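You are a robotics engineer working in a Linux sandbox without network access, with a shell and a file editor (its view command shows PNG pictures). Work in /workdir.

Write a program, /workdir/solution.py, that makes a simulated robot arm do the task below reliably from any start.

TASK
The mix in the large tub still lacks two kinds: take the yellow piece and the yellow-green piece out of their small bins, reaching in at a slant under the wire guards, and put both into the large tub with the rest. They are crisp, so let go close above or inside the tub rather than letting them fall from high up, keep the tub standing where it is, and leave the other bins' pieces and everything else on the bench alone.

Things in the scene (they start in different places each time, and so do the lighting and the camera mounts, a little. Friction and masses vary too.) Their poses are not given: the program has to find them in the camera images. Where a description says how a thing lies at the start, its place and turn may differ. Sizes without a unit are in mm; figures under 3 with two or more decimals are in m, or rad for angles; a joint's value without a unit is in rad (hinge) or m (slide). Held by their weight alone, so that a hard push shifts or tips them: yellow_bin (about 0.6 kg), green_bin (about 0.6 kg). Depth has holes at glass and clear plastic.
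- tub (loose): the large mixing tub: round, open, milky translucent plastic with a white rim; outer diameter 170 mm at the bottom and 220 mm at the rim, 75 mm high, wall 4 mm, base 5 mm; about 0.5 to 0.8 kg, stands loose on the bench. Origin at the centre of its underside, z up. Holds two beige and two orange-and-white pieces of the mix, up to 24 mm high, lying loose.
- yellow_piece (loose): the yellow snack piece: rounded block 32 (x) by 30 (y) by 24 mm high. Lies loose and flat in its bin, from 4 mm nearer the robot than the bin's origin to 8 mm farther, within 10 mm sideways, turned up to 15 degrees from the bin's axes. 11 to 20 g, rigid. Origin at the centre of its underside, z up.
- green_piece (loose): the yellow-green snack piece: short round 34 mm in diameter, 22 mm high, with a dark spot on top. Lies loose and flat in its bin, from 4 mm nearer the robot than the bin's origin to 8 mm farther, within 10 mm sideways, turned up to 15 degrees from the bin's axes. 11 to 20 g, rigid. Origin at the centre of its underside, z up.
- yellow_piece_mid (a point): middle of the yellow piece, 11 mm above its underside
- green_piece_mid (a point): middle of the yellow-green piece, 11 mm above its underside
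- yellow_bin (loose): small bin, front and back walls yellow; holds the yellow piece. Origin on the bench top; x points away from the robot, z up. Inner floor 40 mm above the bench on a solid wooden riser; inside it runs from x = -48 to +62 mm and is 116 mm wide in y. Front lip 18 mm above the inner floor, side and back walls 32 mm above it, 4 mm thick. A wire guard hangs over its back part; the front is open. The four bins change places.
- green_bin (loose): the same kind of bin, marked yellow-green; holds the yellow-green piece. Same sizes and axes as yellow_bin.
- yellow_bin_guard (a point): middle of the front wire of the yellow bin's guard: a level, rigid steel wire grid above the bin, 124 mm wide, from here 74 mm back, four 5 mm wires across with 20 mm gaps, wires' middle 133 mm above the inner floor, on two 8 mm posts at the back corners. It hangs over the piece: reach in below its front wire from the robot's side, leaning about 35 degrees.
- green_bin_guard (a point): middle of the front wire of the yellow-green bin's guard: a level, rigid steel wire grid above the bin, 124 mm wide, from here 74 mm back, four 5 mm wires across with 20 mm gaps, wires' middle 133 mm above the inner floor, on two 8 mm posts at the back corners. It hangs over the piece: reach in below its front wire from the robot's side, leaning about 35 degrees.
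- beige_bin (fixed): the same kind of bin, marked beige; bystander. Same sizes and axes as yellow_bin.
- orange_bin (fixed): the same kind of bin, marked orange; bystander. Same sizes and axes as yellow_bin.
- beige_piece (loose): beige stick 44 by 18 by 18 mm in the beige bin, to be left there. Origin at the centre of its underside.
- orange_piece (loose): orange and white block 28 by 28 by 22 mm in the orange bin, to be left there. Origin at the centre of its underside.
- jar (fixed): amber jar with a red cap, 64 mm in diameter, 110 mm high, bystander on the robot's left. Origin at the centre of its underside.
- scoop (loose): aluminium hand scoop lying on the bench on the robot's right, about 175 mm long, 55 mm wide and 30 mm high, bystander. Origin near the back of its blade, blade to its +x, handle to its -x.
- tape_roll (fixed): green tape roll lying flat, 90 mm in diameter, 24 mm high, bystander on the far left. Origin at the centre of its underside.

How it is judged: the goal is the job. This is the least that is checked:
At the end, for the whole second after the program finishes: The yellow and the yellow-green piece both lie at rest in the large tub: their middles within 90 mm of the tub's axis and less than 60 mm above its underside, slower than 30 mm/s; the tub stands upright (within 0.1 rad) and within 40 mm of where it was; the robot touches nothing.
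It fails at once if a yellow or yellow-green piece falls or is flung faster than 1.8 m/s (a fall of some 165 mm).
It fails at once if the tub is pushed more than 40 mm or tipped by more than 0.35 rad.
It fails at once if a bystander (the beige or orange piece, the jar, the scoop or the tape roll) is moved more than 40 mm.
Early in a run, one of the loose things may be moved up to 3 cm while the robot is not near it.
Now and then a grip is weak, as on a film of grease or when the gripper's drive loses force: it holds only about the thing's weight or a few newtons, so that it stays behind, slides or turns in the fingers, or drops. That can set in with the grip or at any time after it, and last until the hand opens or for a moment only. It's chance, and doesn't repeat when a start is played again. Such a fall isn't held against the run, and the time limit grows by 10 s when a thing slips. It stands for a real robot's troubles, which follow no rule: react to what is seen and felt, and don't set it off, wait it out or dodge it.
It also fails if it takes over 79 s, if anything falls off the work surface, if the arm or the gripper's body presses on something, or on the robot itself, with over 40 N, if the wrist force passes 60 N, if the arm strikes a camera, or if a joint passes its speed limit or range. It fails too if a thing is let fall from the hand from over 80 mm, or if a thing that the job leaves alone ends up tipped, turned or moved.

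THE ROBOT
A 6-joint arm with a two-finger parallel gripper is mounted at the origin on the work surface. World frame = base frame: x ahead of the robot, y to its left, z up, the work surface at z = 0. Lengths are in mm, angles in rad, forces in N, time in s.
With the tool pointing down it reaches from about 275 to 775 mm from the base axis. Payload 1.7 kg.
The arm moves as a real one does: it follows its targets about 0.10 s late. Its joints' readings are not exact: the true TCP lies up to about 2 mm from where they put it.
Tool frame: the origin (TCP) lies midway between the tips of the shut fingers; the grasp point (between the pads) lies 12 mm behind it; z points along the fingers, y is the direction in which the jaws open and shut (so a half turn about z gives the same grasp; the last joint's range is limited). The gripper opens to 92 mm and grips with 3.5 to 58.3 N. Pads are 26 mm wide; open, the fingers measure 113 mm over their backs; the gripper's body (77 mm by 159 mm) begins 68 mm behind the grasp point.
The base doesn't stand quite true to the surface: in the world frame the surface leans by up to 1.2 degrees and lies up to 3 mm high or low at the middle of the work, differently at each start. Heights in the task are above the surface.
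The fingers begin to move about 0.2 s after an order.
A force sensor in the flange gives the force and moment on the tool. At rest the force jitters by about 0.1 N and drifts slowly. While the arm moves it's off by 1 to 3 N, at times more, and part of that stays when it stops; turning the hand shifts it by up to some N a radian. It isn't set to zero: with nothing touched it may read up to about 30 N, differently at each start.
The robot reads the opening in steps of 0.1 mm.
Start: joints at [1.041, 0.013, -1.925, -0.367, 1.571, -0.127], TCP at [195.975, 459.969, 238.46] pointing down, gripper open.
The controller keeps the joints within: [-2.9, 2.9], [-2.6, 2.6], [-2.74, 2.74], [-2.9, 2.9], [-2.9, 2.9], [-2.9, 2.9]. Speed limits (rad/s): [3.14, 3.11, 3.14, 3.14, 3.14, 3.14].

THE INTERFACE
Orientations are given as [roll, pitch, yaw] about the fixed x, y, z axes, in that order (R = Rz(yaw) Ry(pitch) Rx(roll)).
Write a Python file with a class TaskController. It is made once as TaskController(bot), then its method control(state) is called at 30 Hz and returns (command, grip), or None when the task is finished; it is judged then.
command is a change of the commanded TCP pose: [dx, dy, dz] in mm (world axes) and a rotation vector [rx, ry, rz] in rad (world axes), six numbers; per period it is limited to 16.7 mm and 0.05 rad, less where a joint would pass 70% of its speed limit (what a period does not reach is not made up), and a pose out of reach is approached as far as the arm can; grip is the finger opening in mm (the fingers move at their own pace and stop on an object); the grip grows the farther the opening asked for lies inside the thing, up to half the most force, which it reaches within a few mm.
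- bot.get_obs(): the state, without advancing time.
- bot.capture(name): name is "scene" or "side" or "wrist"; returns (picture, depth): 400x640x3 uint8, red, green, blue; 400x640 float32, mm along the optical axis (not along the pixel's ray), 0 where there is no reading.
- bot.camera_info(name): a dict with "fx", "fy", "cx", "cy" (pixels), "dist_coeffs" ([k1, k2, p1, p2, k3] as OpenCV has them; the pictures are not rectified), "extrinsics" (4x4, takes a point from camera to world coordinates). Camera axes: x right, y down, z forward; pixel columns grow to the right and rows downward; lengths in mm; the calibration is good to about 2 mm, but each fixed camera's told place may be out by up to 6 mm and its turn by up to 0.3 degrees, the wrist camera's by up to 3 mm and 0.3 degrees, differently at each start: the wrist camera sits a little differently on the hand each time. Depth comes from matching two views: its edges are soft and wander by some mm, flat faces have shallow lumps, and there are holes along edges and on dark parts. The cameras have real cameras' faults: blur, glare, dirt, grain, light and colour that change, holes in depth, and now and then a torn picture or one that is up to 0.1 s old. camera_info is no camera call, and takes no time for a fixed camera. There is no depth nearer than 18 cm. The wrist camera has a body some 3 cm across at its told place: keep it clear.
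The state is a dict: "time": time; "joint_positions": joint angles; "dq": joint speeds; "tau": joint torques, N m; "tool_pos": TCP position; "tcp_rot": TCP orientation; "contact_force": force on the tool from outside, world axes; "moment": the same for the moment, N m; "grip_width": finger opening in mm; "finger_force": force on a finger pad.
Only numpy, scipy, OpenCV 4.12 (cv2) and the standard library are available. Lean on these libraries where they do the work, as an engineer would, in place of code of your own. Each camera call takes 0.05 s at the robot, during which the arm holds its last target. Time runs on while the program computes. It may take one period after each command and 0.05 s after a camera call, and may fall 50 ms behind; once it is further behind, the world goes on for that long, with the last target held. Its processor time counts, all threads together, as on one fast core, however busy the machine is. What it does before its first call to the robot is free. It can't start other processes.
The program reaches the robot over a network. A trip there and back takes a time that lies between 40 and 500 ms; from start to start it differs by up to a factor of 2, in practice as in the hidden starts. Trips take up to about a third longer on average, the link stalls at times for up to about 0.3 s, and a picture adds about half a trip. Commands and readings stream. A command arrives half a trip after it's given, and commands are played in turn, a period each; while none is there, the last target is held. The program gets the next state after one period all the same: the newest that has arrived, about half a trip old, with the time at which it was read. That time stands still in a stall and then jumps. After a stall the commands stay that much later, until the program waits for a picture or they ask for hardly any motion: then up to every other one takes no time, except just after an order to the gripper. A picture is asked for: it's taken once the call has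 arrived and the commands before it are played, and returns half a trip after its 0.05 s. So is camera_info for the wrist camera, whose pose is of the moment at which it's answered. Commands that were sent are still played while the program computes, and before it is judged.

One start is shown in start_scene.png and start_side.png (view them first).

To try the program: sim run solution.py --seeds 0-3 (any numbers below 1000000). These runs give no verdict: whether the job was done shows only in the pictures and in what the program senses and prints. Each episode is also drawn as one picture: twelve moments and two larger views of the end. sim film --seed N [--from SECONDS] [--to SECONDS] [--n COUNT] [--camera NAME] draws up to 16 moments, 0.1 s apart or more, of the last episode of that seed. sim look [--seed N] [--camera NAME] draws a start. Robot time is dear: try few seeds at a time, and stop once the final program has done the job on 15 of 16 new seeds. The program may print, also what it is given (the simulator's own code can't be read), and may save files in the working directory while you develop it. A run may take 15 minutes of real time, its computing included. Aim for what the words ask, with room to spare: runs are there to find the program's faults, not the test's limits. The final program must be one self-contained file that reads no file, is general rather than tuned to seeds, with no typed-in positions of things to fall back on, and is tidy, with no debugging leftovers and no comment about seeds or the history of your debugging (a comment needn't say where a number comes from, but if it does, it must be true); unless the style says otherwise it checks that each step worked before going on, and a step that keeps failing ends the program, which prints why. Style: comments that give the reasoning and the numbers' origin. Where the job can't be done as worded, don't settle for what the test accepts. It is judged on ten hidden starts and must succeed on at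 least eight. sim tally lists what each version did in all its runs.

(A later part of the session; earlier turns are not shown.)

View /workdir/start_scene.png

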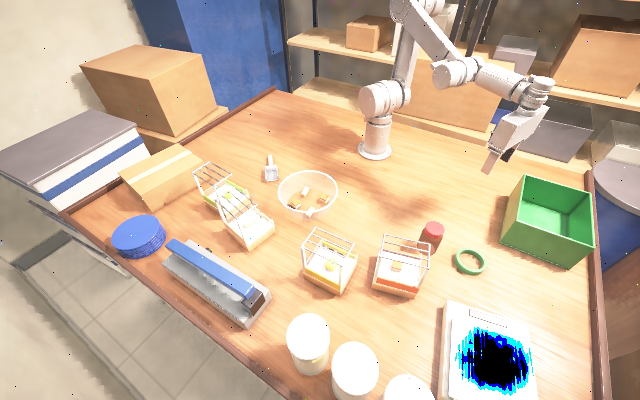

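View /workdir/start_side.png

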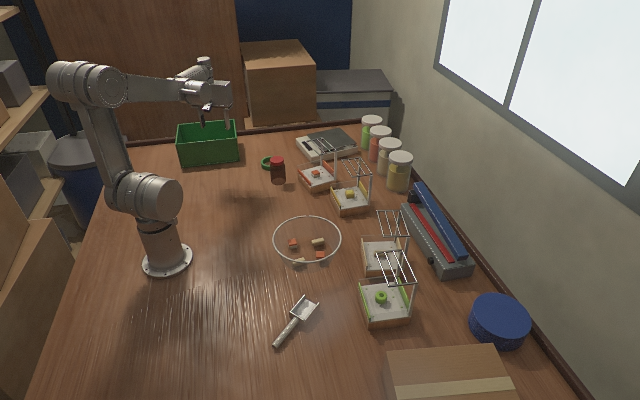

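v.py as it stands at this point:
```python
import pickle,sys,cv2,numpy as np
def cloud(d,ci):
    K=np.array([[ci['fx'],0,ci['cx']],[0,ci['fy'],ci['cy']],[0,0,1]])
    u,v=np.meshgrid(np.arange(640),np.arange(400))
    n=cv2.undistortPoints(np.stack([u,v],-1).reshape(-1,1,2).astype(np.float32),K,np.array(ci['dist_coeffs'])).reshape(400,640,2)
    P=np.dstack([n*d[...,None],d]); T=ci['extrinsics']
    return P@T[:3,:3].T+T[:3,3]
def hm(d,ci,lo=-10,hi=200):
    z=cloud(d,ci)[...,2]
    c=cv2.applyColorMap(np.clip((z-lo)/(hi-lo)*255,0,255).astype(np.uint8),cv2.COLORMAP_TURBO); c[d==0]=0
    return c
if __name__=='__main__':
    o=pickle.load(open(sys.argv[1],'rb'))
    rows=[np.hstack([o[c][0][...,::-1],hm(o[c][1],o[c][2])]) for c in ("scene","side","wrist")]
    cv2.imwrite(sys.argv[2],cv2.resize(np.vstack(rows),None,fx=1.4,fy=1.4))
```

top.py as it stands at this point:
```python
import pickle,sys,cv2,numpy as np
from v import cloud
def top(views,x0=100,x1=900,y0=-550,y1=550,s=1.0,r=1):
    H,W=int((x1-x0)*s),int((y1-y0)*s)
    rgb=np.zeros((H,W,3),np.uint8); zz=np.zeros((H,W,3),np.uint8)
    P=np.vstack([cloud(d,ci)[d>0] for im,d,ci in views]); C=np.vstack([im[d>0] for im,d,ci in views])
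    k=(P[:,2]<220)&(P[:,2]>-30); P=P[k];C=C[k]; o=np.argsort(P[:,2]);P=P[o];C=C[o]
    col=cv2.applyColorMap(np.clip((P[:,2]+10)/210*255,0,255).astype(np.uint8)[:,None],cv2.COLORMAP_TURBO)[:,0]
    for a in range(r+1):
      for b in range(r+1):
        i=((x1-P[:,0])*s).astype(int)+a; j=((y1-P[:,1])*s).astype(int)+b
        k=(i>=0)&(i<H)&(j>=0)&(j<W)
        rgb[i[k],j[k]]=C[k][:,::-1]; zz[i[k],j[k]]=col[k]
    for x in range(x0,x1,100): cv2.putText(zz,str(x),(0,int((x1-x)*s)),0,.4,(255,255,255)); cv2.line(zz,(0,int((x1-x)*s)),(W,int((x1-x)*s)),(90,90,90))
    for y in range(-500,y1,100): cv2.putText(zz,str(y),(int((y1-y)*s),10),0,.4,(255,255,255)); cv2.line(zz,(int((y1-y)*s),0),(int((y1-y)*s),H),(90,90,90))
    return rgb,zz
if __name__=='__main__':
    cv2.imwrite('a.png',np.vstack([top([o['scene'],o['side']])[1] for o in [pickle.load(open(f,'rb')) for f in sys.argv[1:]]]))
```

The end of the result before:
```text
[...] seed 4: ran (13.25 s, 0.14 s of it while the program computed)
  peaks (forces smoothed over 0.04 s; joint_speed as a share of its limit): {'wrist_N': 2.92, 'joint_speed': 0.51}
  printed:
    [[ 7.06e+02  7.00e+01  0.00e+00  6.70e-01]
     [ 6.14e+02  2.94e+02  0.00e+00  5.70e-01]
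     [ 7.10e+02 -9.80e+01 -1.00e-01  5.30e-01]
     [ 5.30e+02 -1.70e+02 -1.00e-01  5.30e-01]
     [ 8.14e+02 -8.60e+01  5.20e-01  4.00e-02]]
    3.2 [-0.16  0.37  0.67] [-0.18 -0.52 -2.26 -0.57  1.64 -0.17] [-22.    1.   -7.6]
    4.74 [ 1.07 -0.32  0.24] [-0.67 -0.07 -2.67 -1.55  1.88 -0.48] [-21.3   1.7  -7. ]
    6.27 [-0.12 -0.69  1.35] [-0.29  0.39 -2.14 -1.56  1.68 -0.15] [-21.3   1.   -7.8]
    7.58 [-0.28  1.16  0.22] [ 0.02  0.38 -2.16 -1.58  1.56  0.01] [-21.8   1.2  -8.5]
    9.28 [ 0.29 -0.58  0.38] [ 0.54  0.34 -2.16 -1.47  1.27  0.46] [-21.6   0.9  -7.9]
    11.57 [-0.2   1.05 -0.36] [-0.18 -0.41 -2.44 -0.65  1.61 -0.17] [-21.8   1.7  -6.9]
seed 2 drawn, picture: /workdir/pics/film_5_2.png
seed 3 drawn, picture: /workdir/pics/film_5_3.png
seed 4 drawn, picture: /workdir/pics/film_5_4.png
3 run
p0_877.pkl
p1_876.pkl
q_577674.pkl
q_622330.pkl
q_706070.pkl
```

```bash
cd /workdir; cat > v2.py <<'E'
import pickle,sys,cv2,numpy as np
from v import hm
o,_=pickle.load(open(sys.argv[1],'rb'))
idx=[int(a) for a in sys.argv[3:]]
cv2.imwrite(sys.argv[2],np.vstack([np.hstack([o[i][1][...,::-1],hm(o[i][2],o[i][3])]) for i in idx]))
E
python3 v2.py data/q_622330.pkl a.png 2 3 4 5 6; python3 v2.py data/q_706070.pkl b.png 2 3 4 7 9
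```

View /workdir/a.png

View /workdir/b.png

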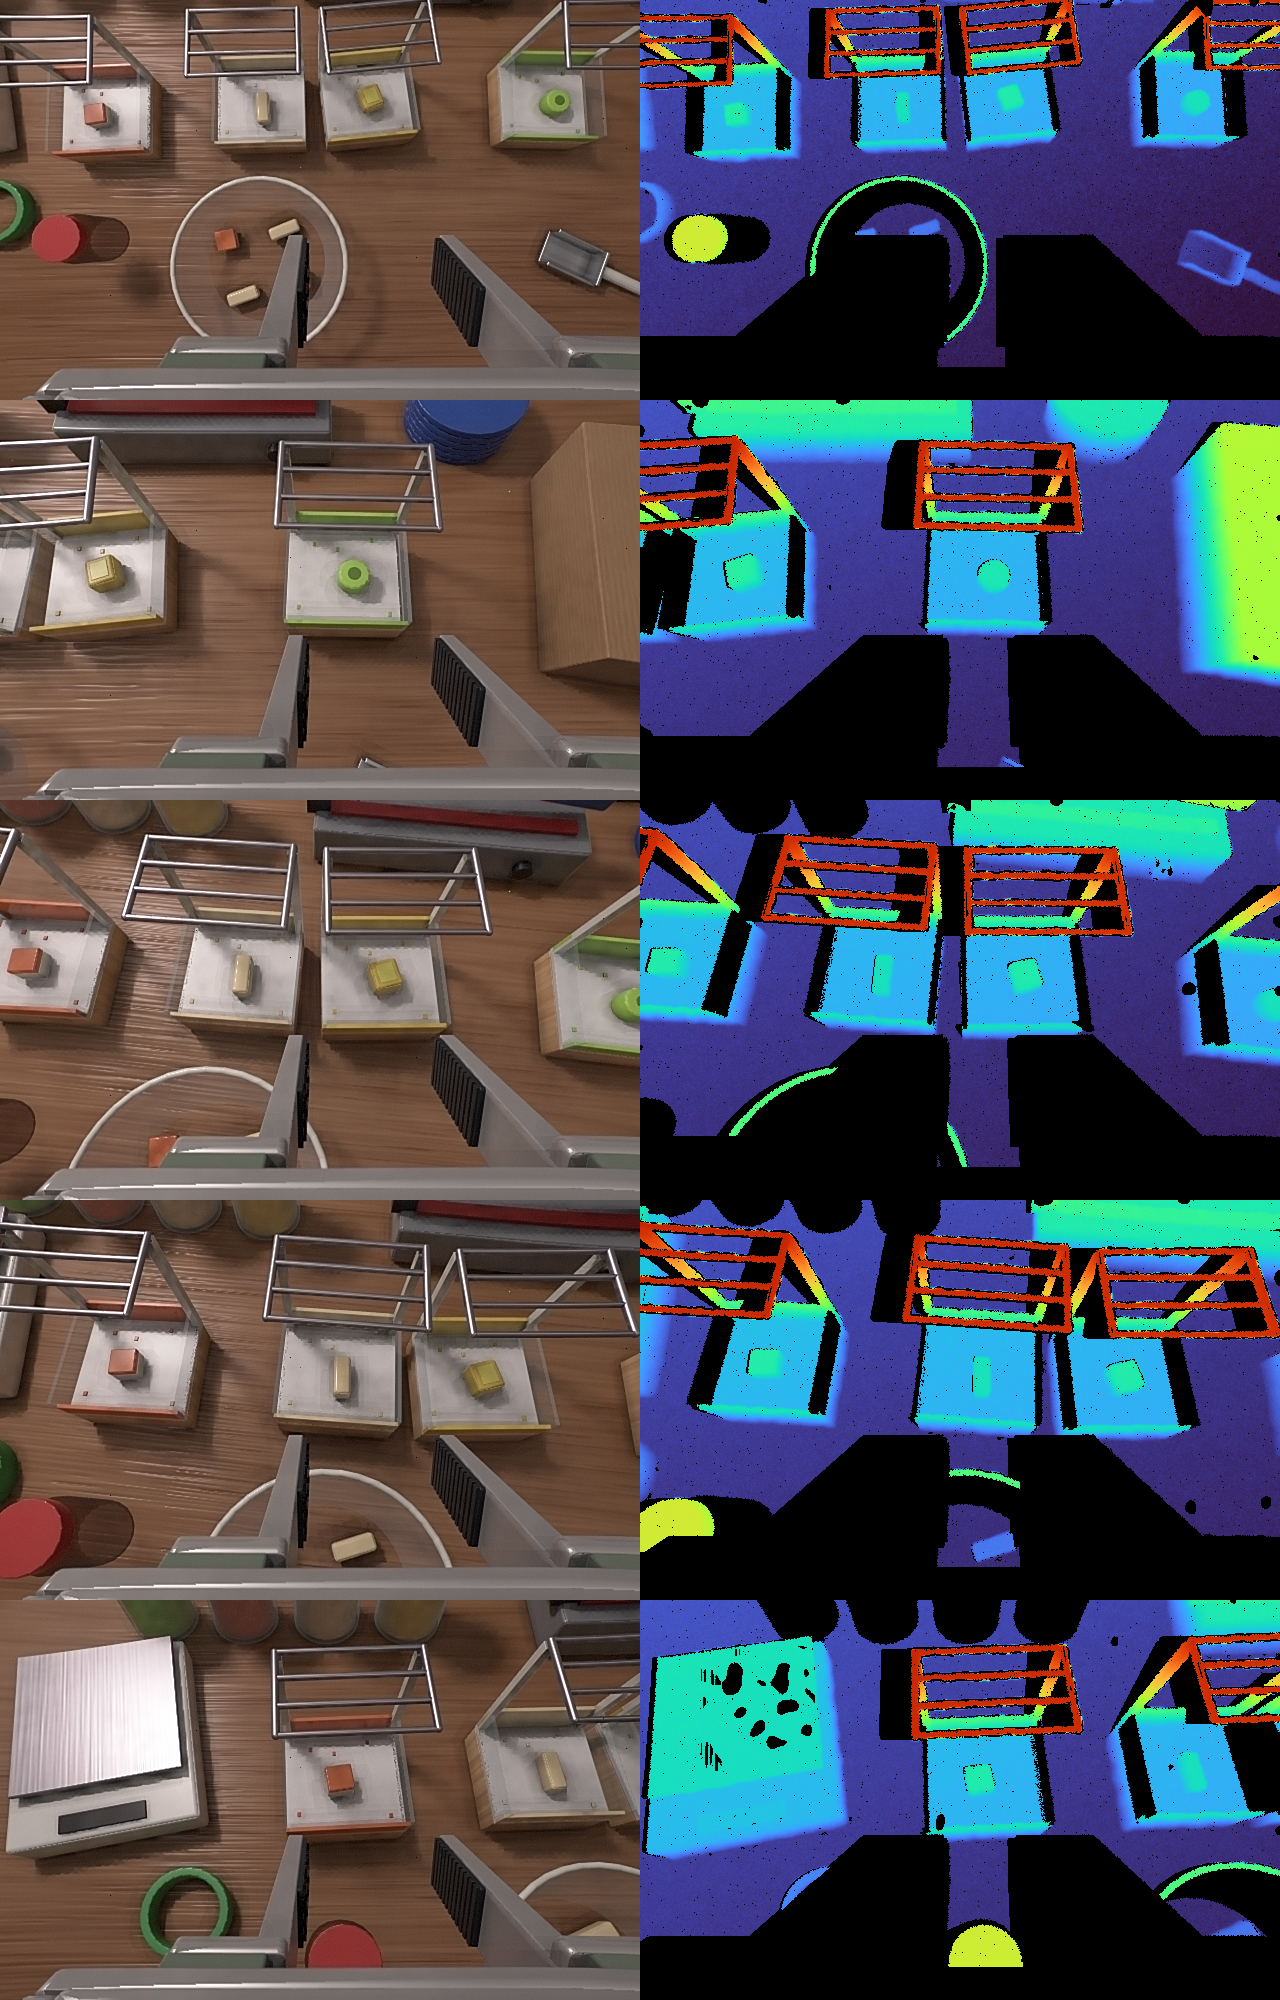

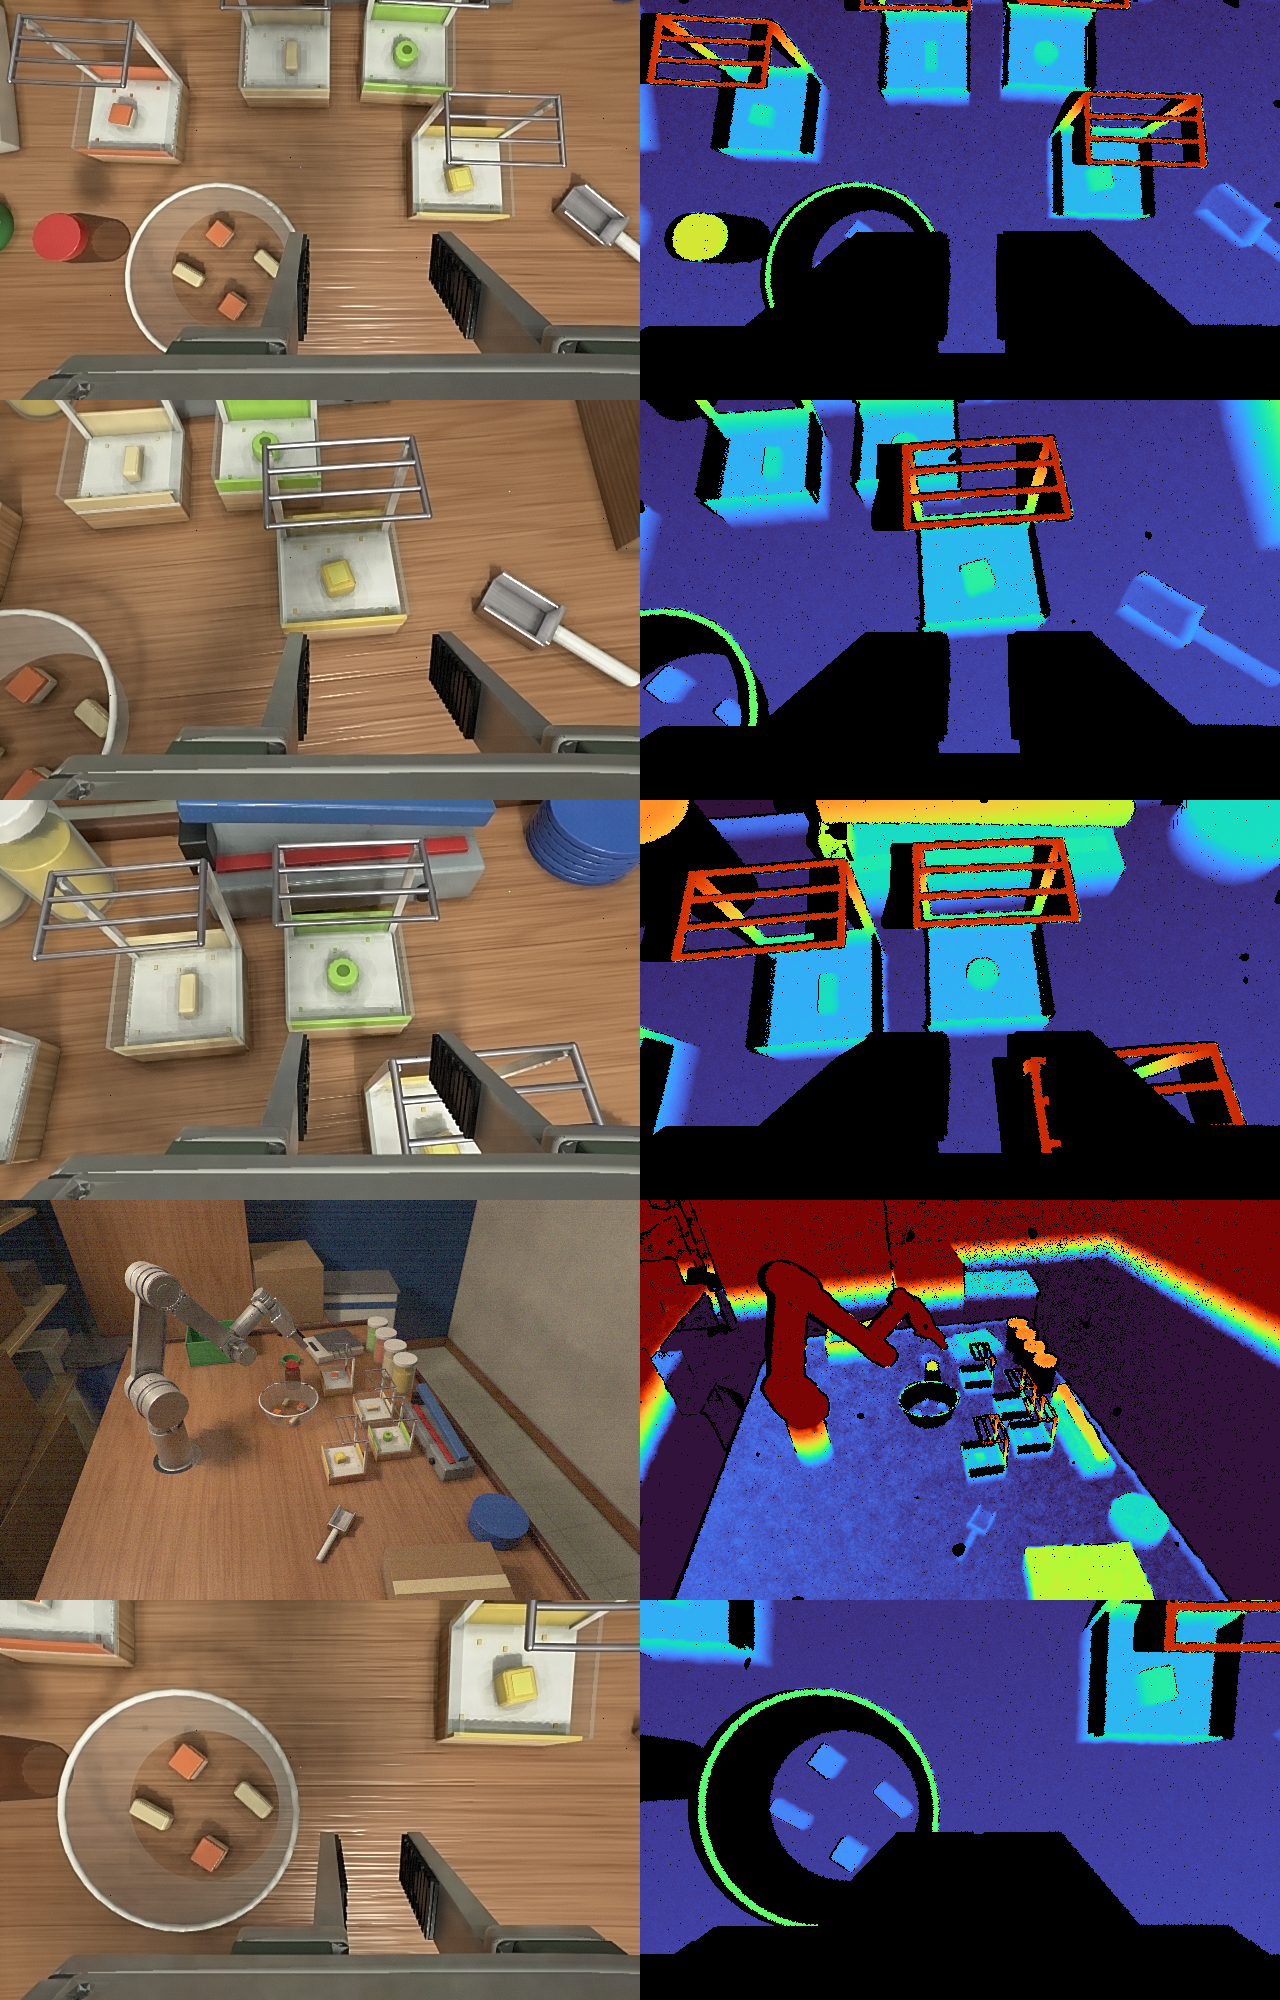

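```bash
cd /workdir; cat > fk.py <<'E'
import pickle,glob,numpy as np,cv2
from scipy.spatial.transform import Rotation as Rot
from v import cloud
A=[];b=[];er=[]
for f in glob.glob('data/q_*'):
    o,log=pickle.load(open(f,'rb'))
    for st,_,_ in log:
        q=st['joint_positions'];R=Rot.from_euler('xyz',st['tcp_rot']).as_matrix();Z=Rot.from_euler('z',q[0]).as_matrix()
        u=lambda a:Z@[np.sin(a),0,np.cos(a)]
        A.append(np.c_[[0,0,1],u(q[1]),u(q[1]-q[2]),Z[:,1],u(q[1]-q[2]+q[3]),R[:,2],Z[:,0]]);b.append(st['tool_pos'])
        M=(Rot.from_euler('ZY',[q[0],q[1]-q[2]+q[3]]).as_matrix().T@R)
        if len(A)%200==0: print(q.round(2),M.round(2).tolist())
    for c,im,d,ci,st in o:
        if c=='wrist':
            R=Rot.from_euler('xyz',st['tcp_rot']).as_matrix();T=ci['extrinsics']
            print((R.T@(T[:3,3]-st['tool_pos'])).round(2),Rot.from_matrix(R.T@T[:3,:3]).as_rotvec().round(4))
A=np.vstack(A);b=np.hstack(b);x=np.linalg.lstsq(A,b,rcond=None)[0];print(x,abs(A@x-b).max())
import matplotlib; matplotlib.use('Agg'); import matplotlib.pyplot as plt
fig,ax=plt.subplots(2,2,figsize=(18,16));ax=ax.ravel()
for f in glob.glob('data/q_*'):
    o,log=pickle.load(open(f,'rb'))
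    for c,im,d,ci,st in o:
        if c!='wrist':
            P=cloud(d,ci)[d>0];R=Rot.from_euler('xyz',st['tcp_rot']).as_matrix()
            P=P[P[:,2]>195];Q=(P-st['tool_pos'])@R;Q=Q[(np.linalg.norm(Q-[-50,0,-150],axis=1)<260)]
            ax[0].plot(Q[:,0],-Q[:,2],'.',ms=1.5);ax[1].plot(Q[:,1],-Q[:,2],'.',ms=1.5)
            q=st['joint_positions'];Z=Rot.from_euler('ZY',[q[0],q[1]-q[2]]).as_matrix();Z0=Rot.from_euler('z',q[0]).as_matrix()
            E=Z0@([0,0,x[0]]+x[1]*np.array([np.sin(q[1]),0,np.cos(q[1])]));Q=(P-E)@Z;Q=Q[(abs(Q[:,0])<130)&(abs(Q[:,1])<200)&(Q[:,2]>-100)&(Q[:,2]<450)]
            ax[2].plot(Q[:,2],Q[:,0],'.',ms=1.5);ax[3].plot(Q[:,2],Q[:,1],'.',ms=1.5)
for a in ax:a.set_aspect('equal');a.grid()
plt.tight_layout();plt.savefig('a.png')
E
python3 fk.py
```

```text
[-0.23  0.2  -2.42 -1.63  1.76 -0.28] [[-0.05, 0.18, 0.98], [0.27, -0.94, 0.19], [0.96, 0.27, -0.0]]
[  75.44  -25.46 -161.6 ] [-0.2108 -0.2094  1.5605]
[  75.45  -25.46 -161.6 ] [-0.2108 -0.2094  1.5605]
[  75.45  -25.46 -161.62] [-0.2108 -0.2094  1.5605]
[  75.44  -25.46 -161.6 ] [-0.2108 -0.2094  1.5605]
[  75.46  -25.44 -161.59] [-0.2108 -0.2094  1.5606]
[  75.44  -25.46 -161.6 ] [-0.2108 -0.2094  1.5605]
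[-0.18 -0.52 -2.26 -0.57  1.64 -0.17] [[-0.01, 0.07, 1.0], [0.17, -0.98, 0.07], [0.99, 0.17, -0.0]]
[ 0.53  0.42 -2.06 -1.49  1.36  0.31] [[-0.07, -0.2, 0.98], [-0.3, -0.93, -0.21], [0.95, -0.31, -0.0]]
[  75.44  -25.46 -161.6 ] [-0.2108 -0.2094  1.5605]
[  75.44  -25.46 -161.6 ] [-0.2108 -0.2094  1.5605]
[  75.44  -25.46 -161.6 ] [-0.2108 -0.2094  1.5605]
[  75.44  -25.46 -161.6 ] [-0.2108 -0.2094  1.5605]
[  75.44  -25.46 -161.6 ] [-0.2108 -0.2094  1.5605]
[  75.44  -25.46 -161.6 ] [-0.2108 -0.2094  1.5605]
[-0.36  0.3  -2.28 -1.61  1.71 -0.21] [[-0.03, 0.14, 0.99], [0.2, -0.97, 0.14], [0.98, 0.21, 0.0]]
[  75.44  -25.46 -161.61] [-0.2108 -0.2094  1.5605]
[  75.47  -25.45 -161.61] [-0.2108 -0.2094  1.5605]
[  75.45  -25.45 -161.6 ] [-0.2108 -0.2094  1.5605]
[  75.44  -25.46 -161.6 ] [-0.2108 -0.2094  1.5605]
[  75.44  -25.46 -161.6 ] [-0.2108 -0.2094  1.5605]
[  75.44  -25.47 -161.59] [-0.2108 -0.2094  1.5605]
[2.59580000e+02 3.15610000e+02 3.13520000e+02 6.32400000e+01
 1.99340000e+02 2.24010000e+02 1.01529323e-13] 1.0800249583553523e-12
Traceback (most recent call last):
  File "/workdir/fk.py", line 18, in <module>
    import matplotlib; matplotlib.use('Agg'); import matplotlib.pyplot as plt
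    ^^^^^^^^^^^^^^^^^
ModuleNotFoundError: No module named 'matplotlib'
```

```bash
cd /workdir; cat > shape.py <<'E'
import pickle,glob,numpy as np,cv2
from scipy.spatial.transform import Rotation as Rot
from v import cloud
x=[259.58,315.61,313.52,63.24,199.34,224.01]
ims=[np.full((800,900,3),255,np.uint8) for _ in range(4)]
def plot(k,a,b,o,col):
    i=(o[1]-b*1.7).astype(int);j=(o[0]+a*1.7).astype(int);m=(i>=0)&(i<799)&(j>=0)&(j<899)
    for s in (0,1): ims[k][i[m]+s,j[m]]=col;ims[k][i[m]+s,j[m]+1]=col
O=[(560,720),(450,720),(120,400),(120,400)]
for k in range(4):
    for t in range(-500,500,50):
        j=int(O[k][0]+t*1.7);i=int(O[k][1]-t*1.7);cv2.line(ims[k],(j,0),(j,800),(200,200,200));cv2.line(ims[k],(0,i),(900,i),(200,200,200));cv2.putText(ims[k],str(t),(j,12),0,.4,0);cv2.putText(ims[k],str(t),(0,i),0,.4,0)
for f in glob.glob('data/q_*'):
    o,log=pickle.load(open(f,'rb'))
    for n,(c,im,d,ci,st) in enumerate(o):
        if c!='wrist':
            col=(200,0,0) if c=='side' else (0,0,200)
            P=cloud(d,ci)[d>0];R=Rot.from_euler('xyz',st['tcp_rot']).as_matrix()
            P=P[P[:,2]>195];Q=(P-st['tool_pos'])@R;Q=Q[(np.linalg.norm(Q-[-50,0,-150],axis=1)<260)]
            if n in(0,1,10): plot(0,Q[:,0],-Q[:,2],O[0],col);plot(1,Q[:,1],-Q[:,2],O[1],col)
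            q=st['joint_positions'];Z=Rot.from_euler('ZY',[q[0],q[1]-q[2]]).as_matrix();Z0=Rot.from_euler('z',q[0]).as_matrix()
            E=Z0@([0,0,x[0]]+x[1]*np.array([np.sin(q[1]),0,np.cos(q[1])]));Q=(P-E)@Z;Q=Q[(abs(Q[:,0])<130)&(abs(Q[:,1])<200)&(Q[:,2]>-100)&(Q[:,2]<450)]
            if n in (7,8): plot(2,Q[:,2],Q[:,0],O[2],col);plot(3,Q[:,2],Q[:,1],O[3],col)
cv2.imwrite('a.png',np.vstack([np.hstack(ims[:2]),np.hstack(ims[2:])]))
o,log=pickle.load(open('data/q_622330.pkl','rb'))
cv2.imwrite('b.png',np.vstack([np.hstack([cv2.resize(o[i][1][y:y+200,x_:x_+260,::-1],None,fx=3,fy=3,interpolation=cv2.INTER_CUBIC) for i,x_,y in r]) for r in (((7,110,30),(8,280,10)),((10,60,20),(0,330,0)))]))
E
python3 shape.py
```

View /workdir/a.png

View /workdir/b.png

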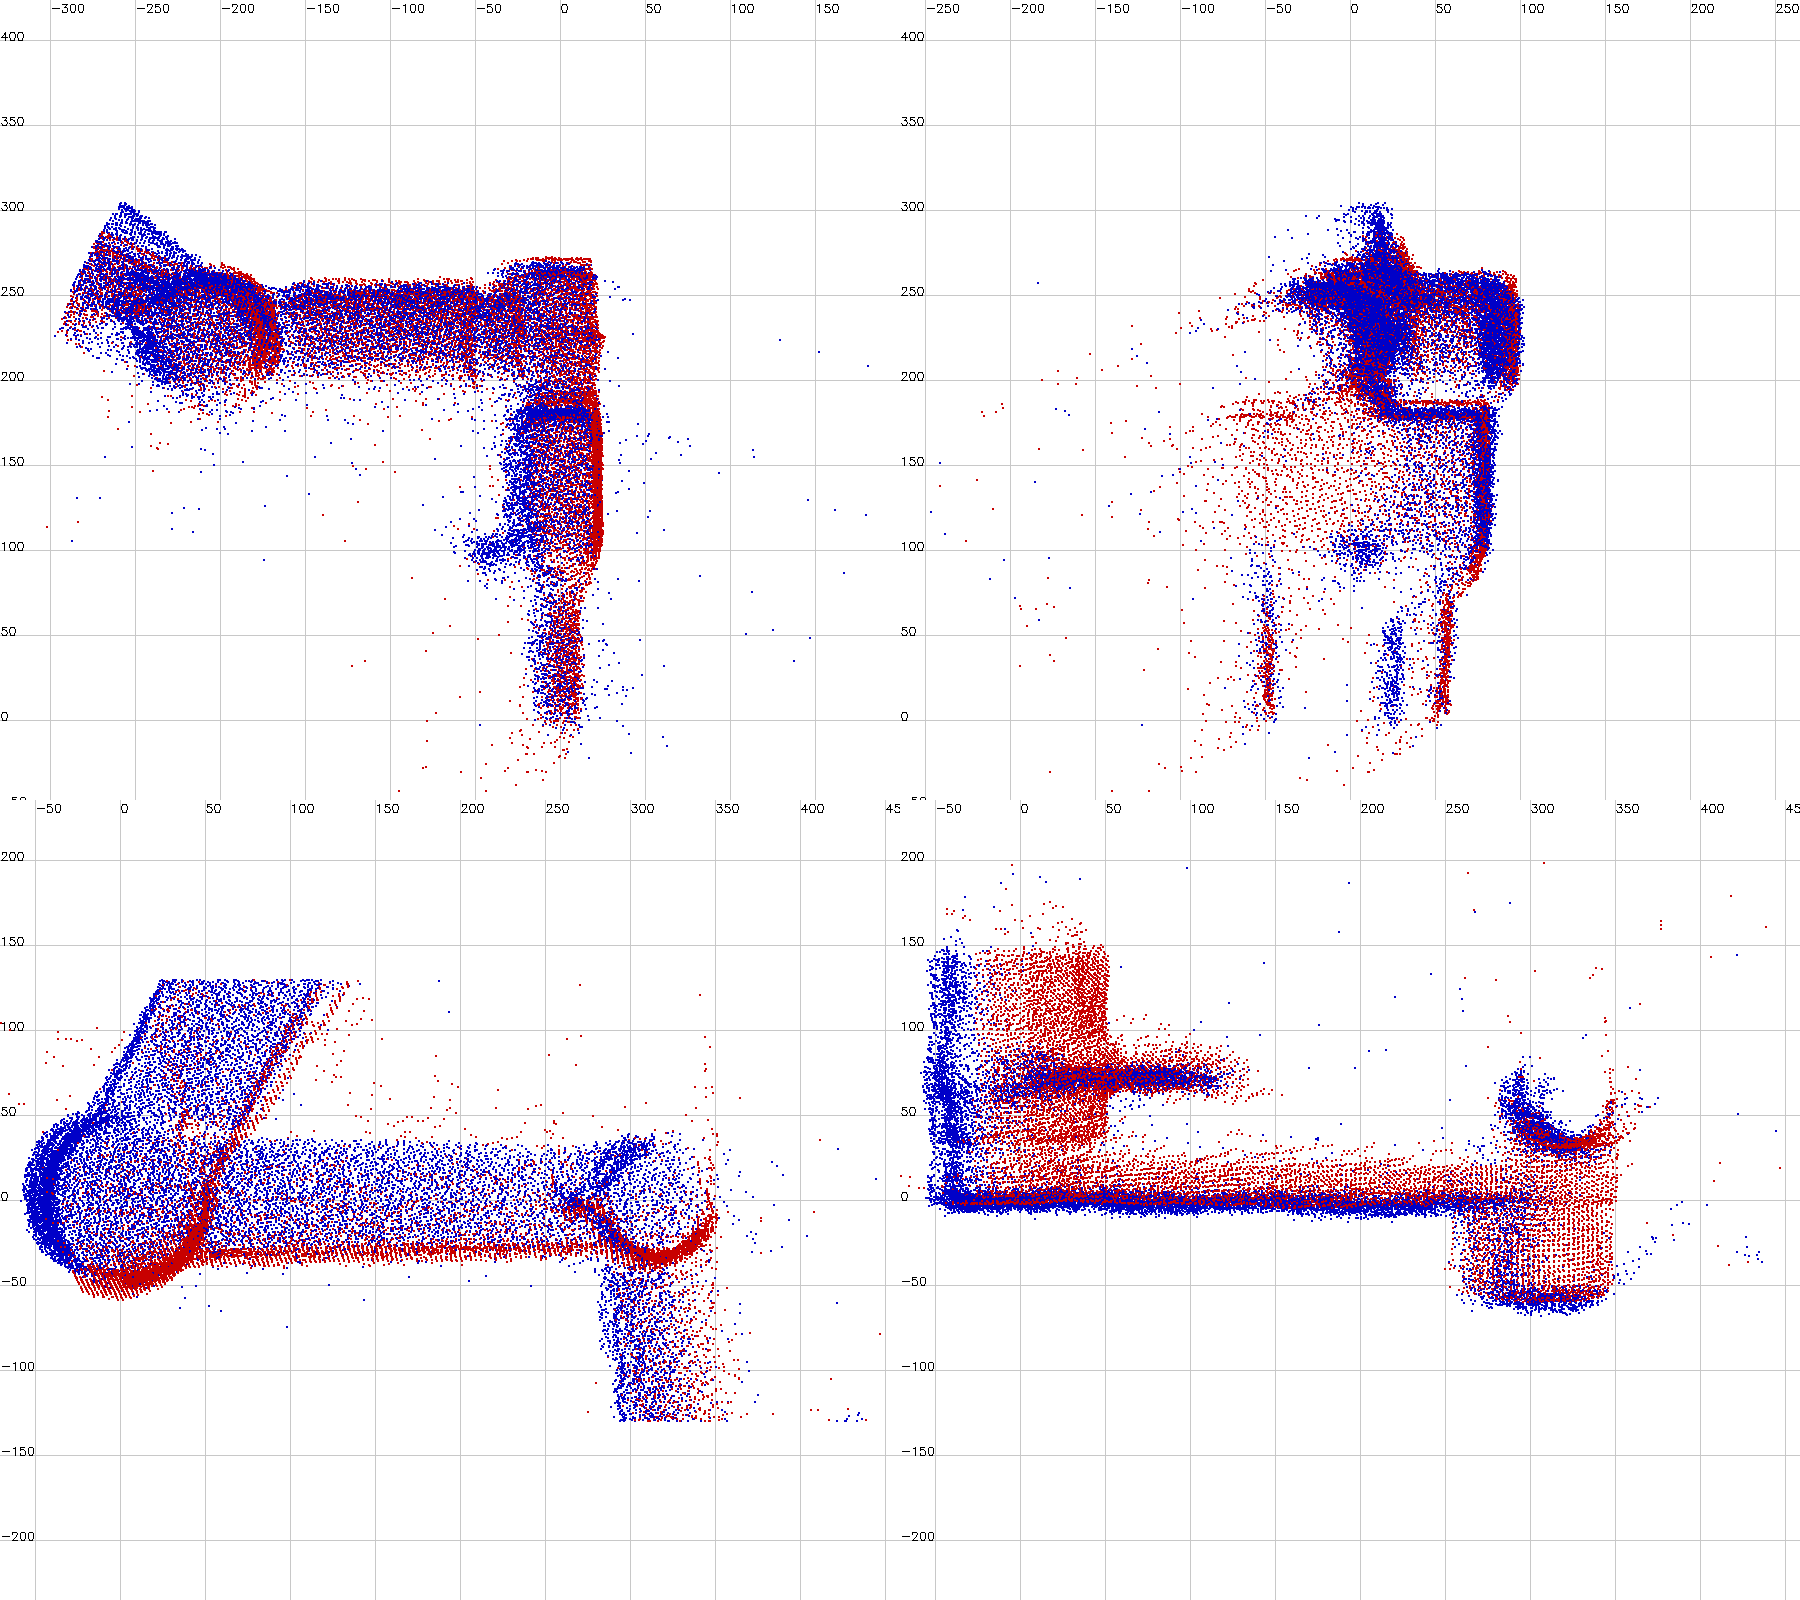

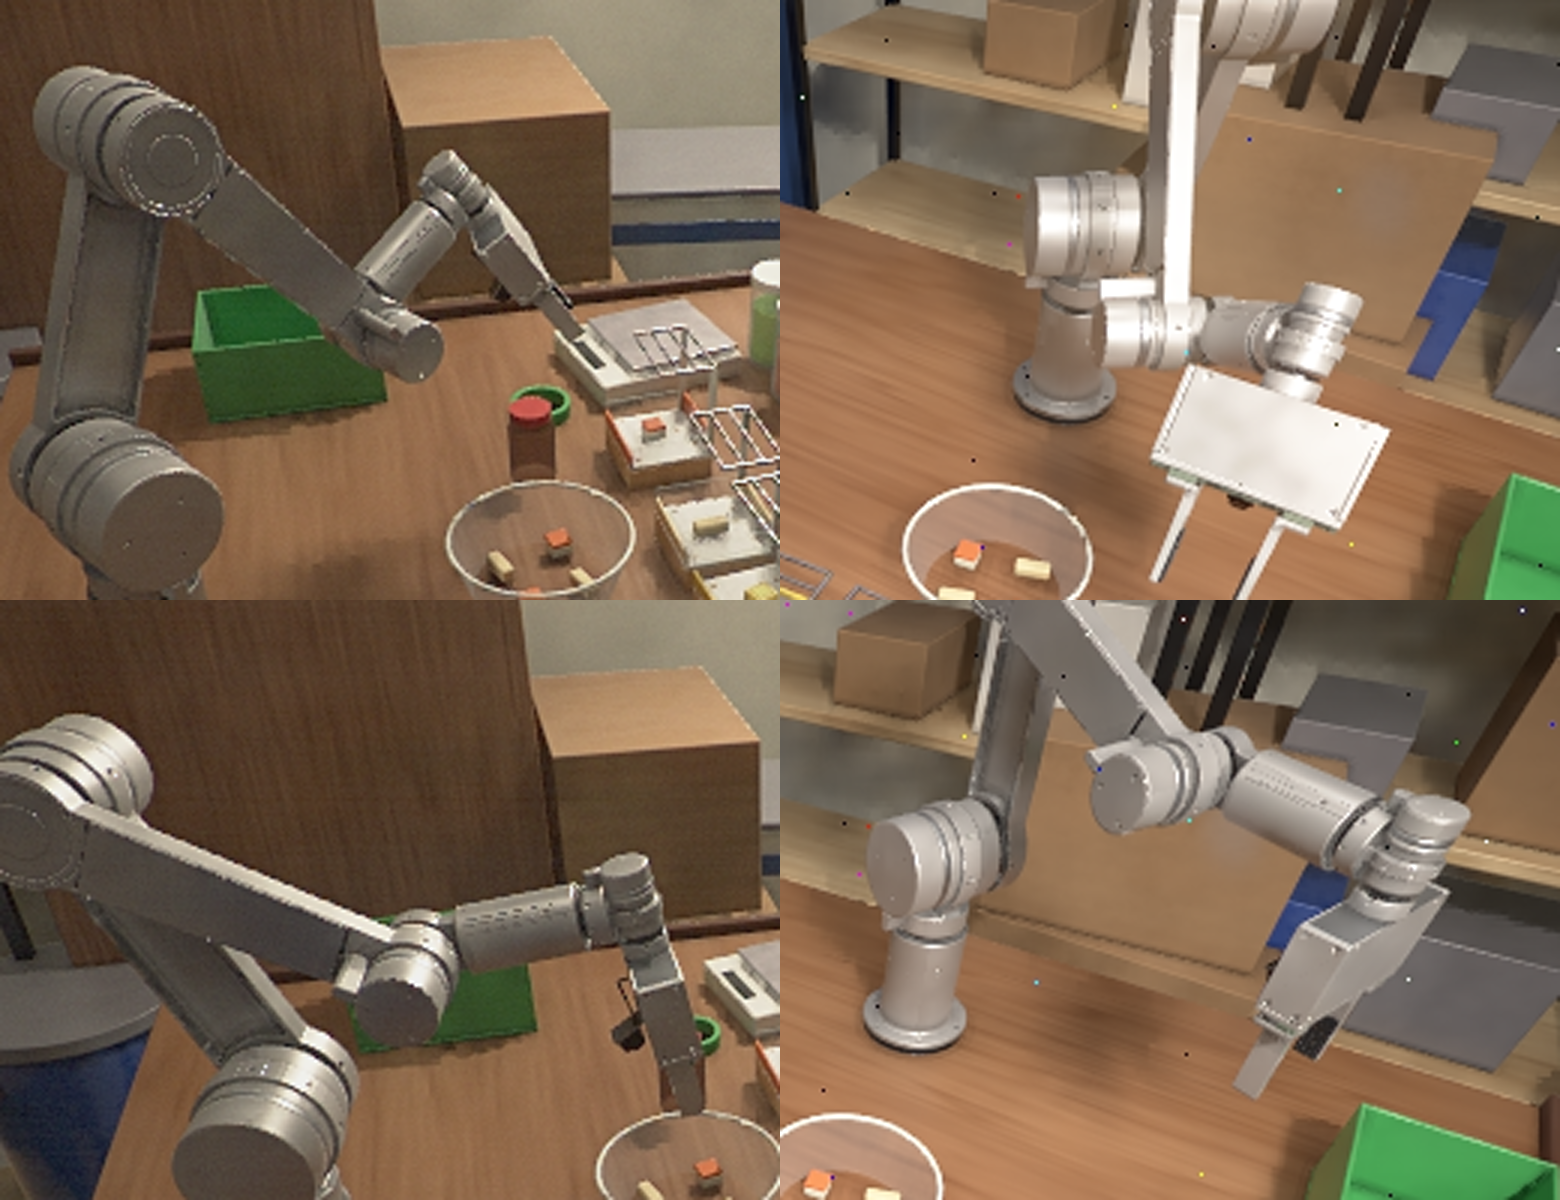

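```bash
cd /workdir; for s in $(seq 5 28); do f=$(sim look --seed $s --camera side | awk '{print $2}'); cp $f data/side_$s.png;  f=$(sim look --seed $s --camera wrist | awk '{print $2}'); cp $f data/wr_$s.png; done
python3 - <<'E'
import cv2,numpy as np
T=[];W=[]
for s in range(5,29):
    a=cv2.resize(cv2.imread(f'data/side_{s}.png')[120:350,230:460],(300,300));cv2.putText(a,str(s),(5,20),0,.7,(255,255,255),2);T.append(a)
    a=cv2.resize(cv2.imread(f'data/wr_{s}.png'),(300,150));W.append(a)
g=lambda T:np.vstack([np.hstack(T[i:i+6]) for i in range(0,24,6)])
cv2.imwrite('a.png',np.vstack([g(T),g(W)]))
import pickle
from top import top
o,_=pickle.load(open('data/q_622330.pkl','rb'))
r,z=top([o[3][1:4]],550,750,-400,-200,4.,2)
cv2.imwrite('b.png',np.hstack([r,z]))
E
```

View /workdir/a.png

View /workdir/b.png

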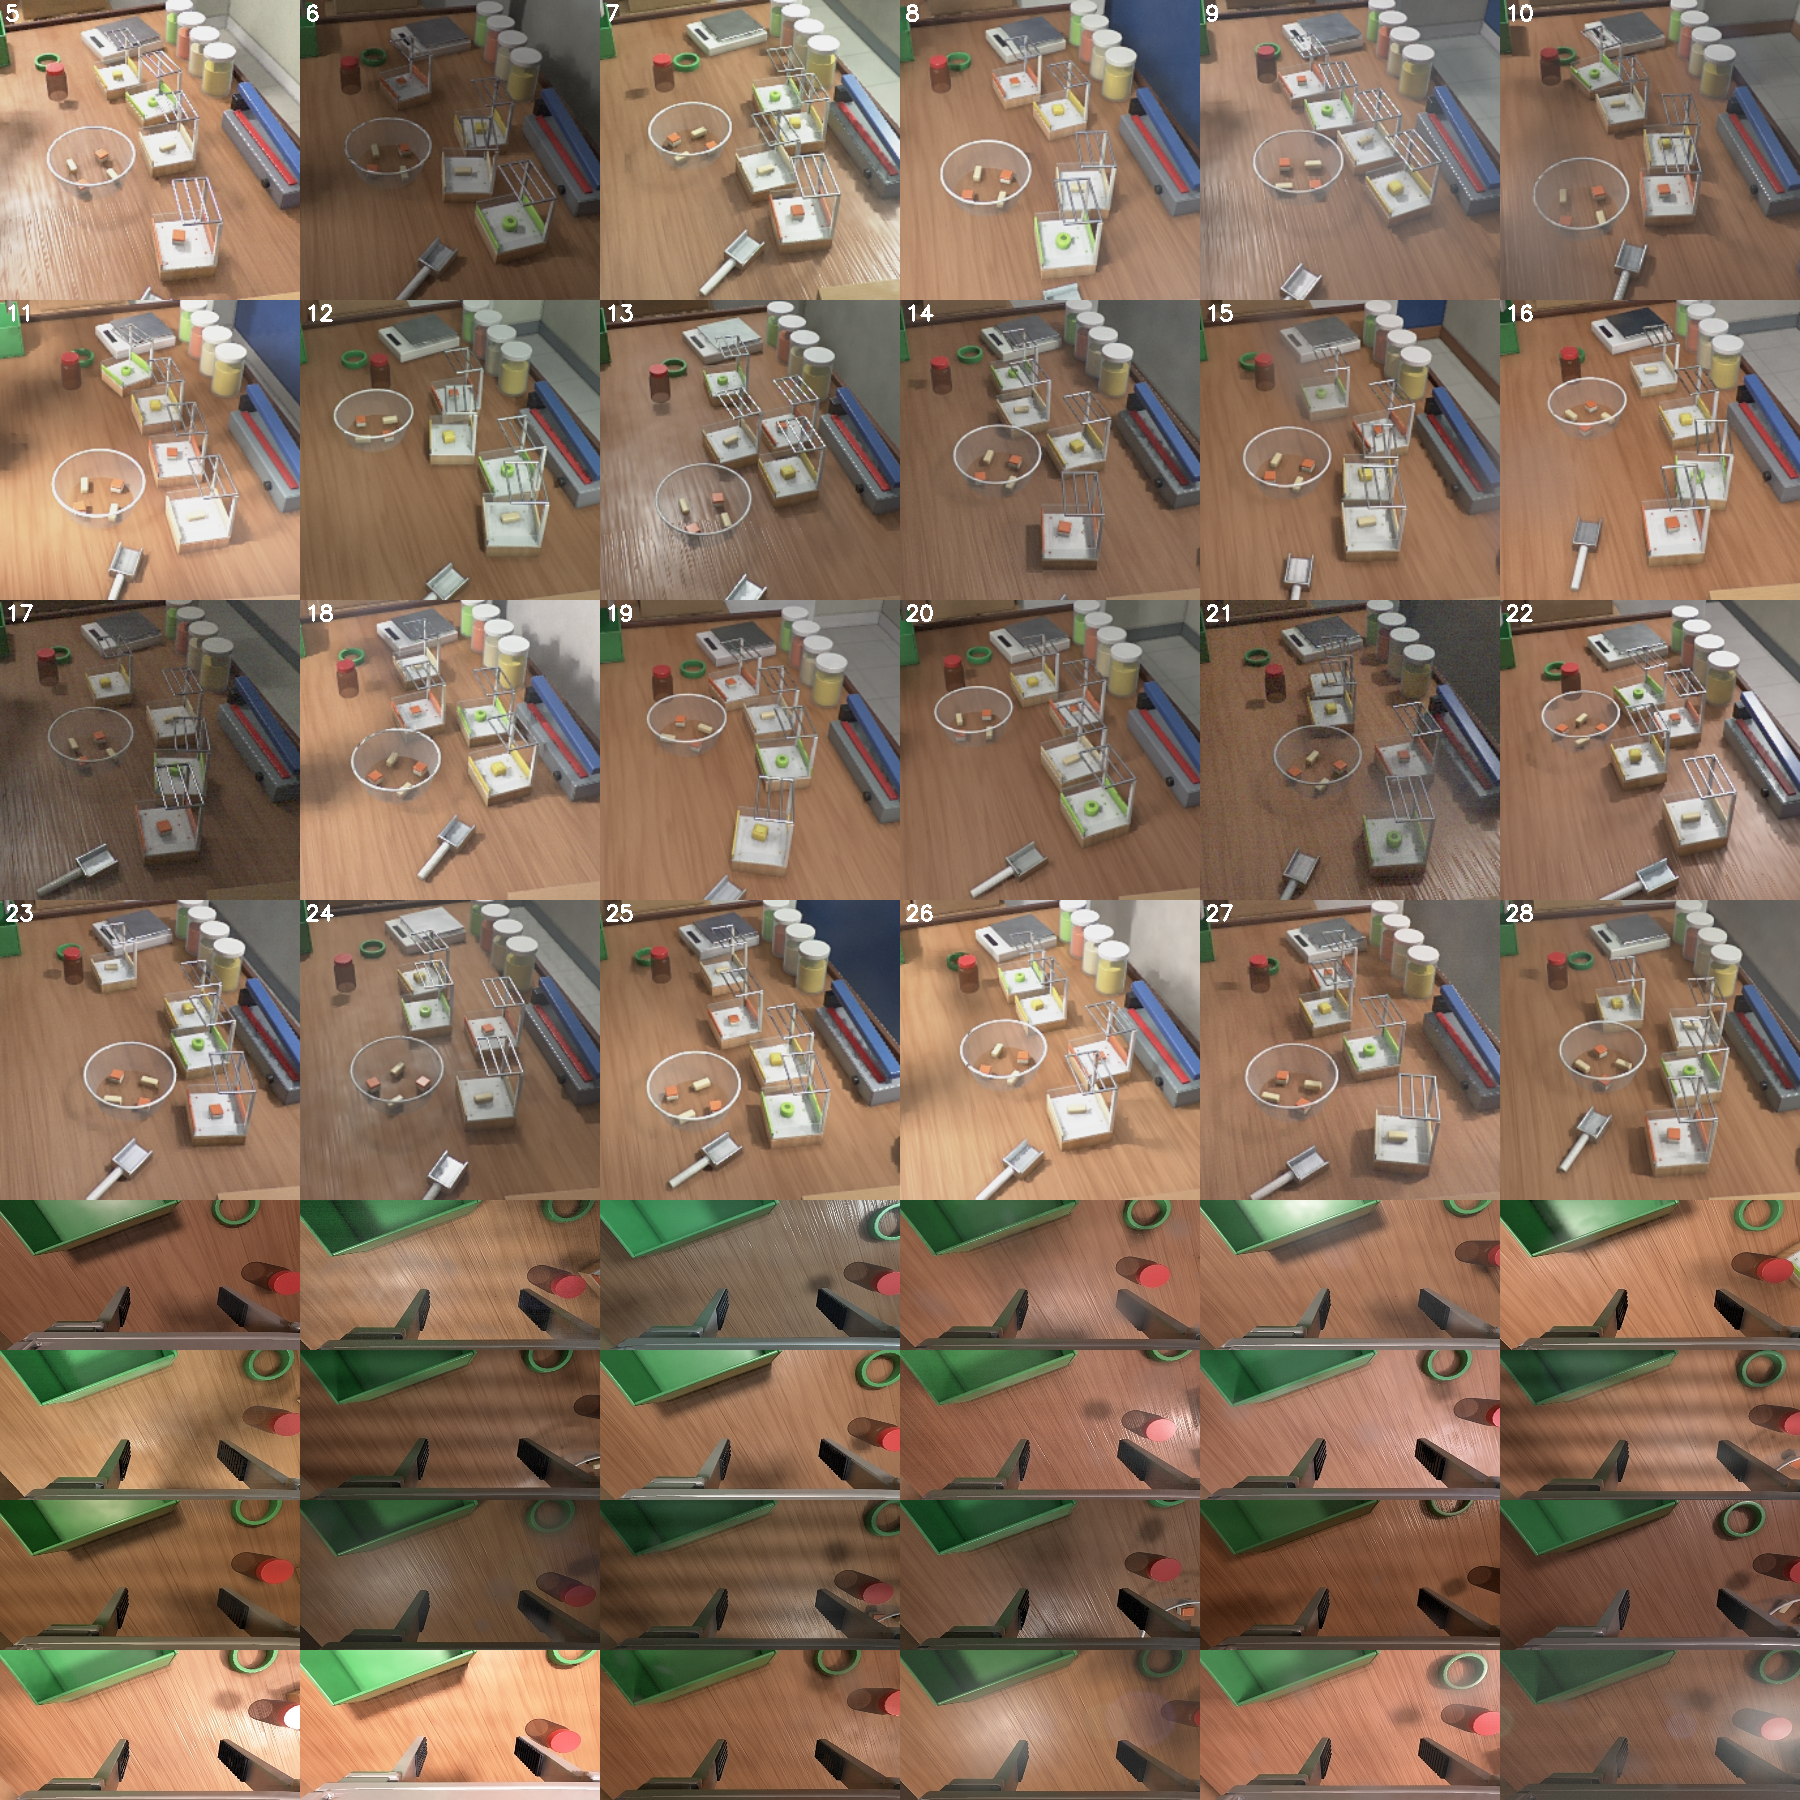

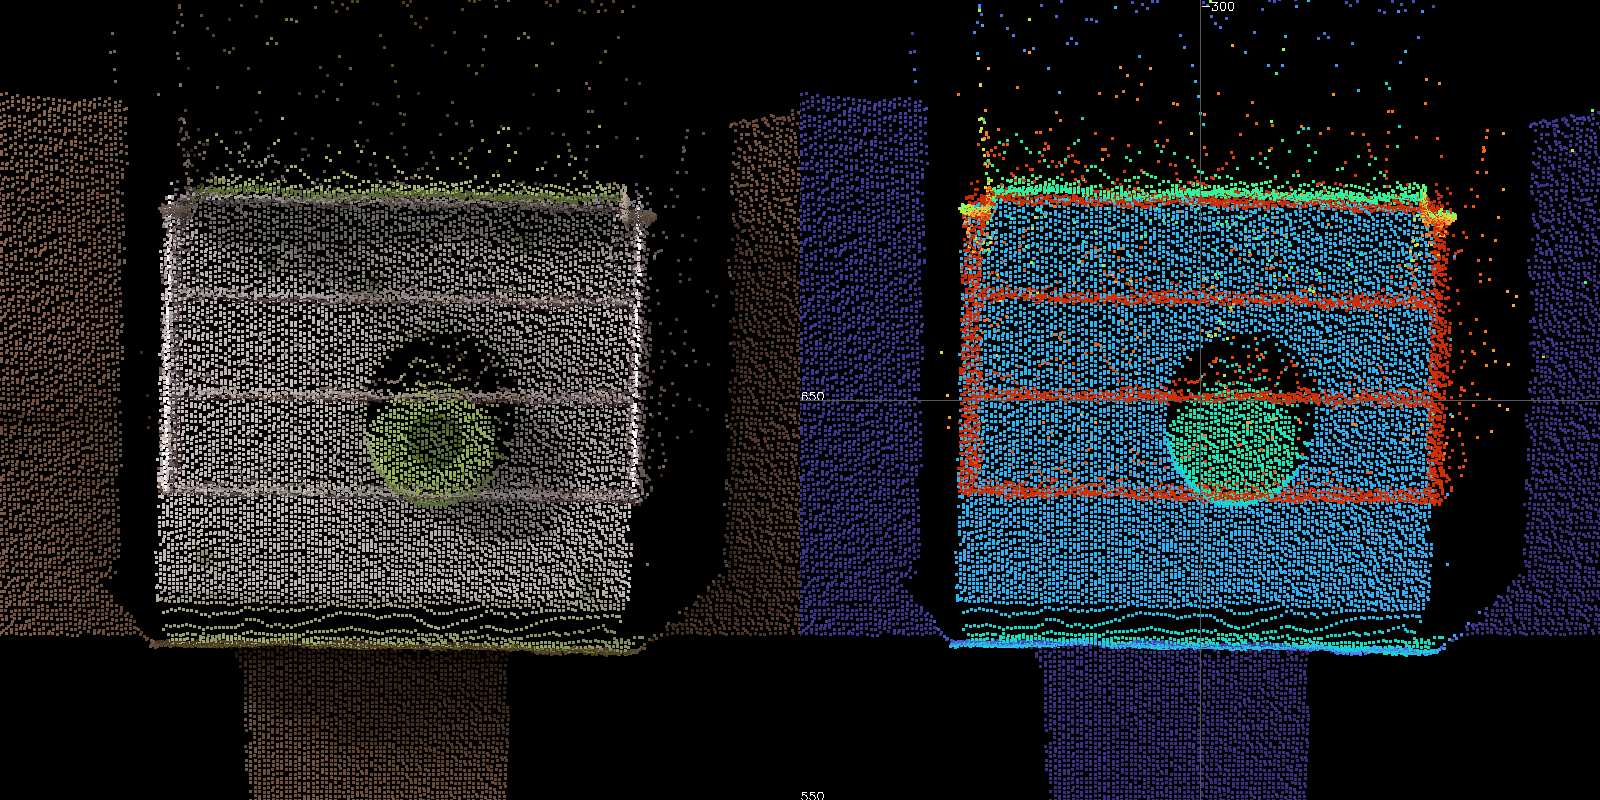

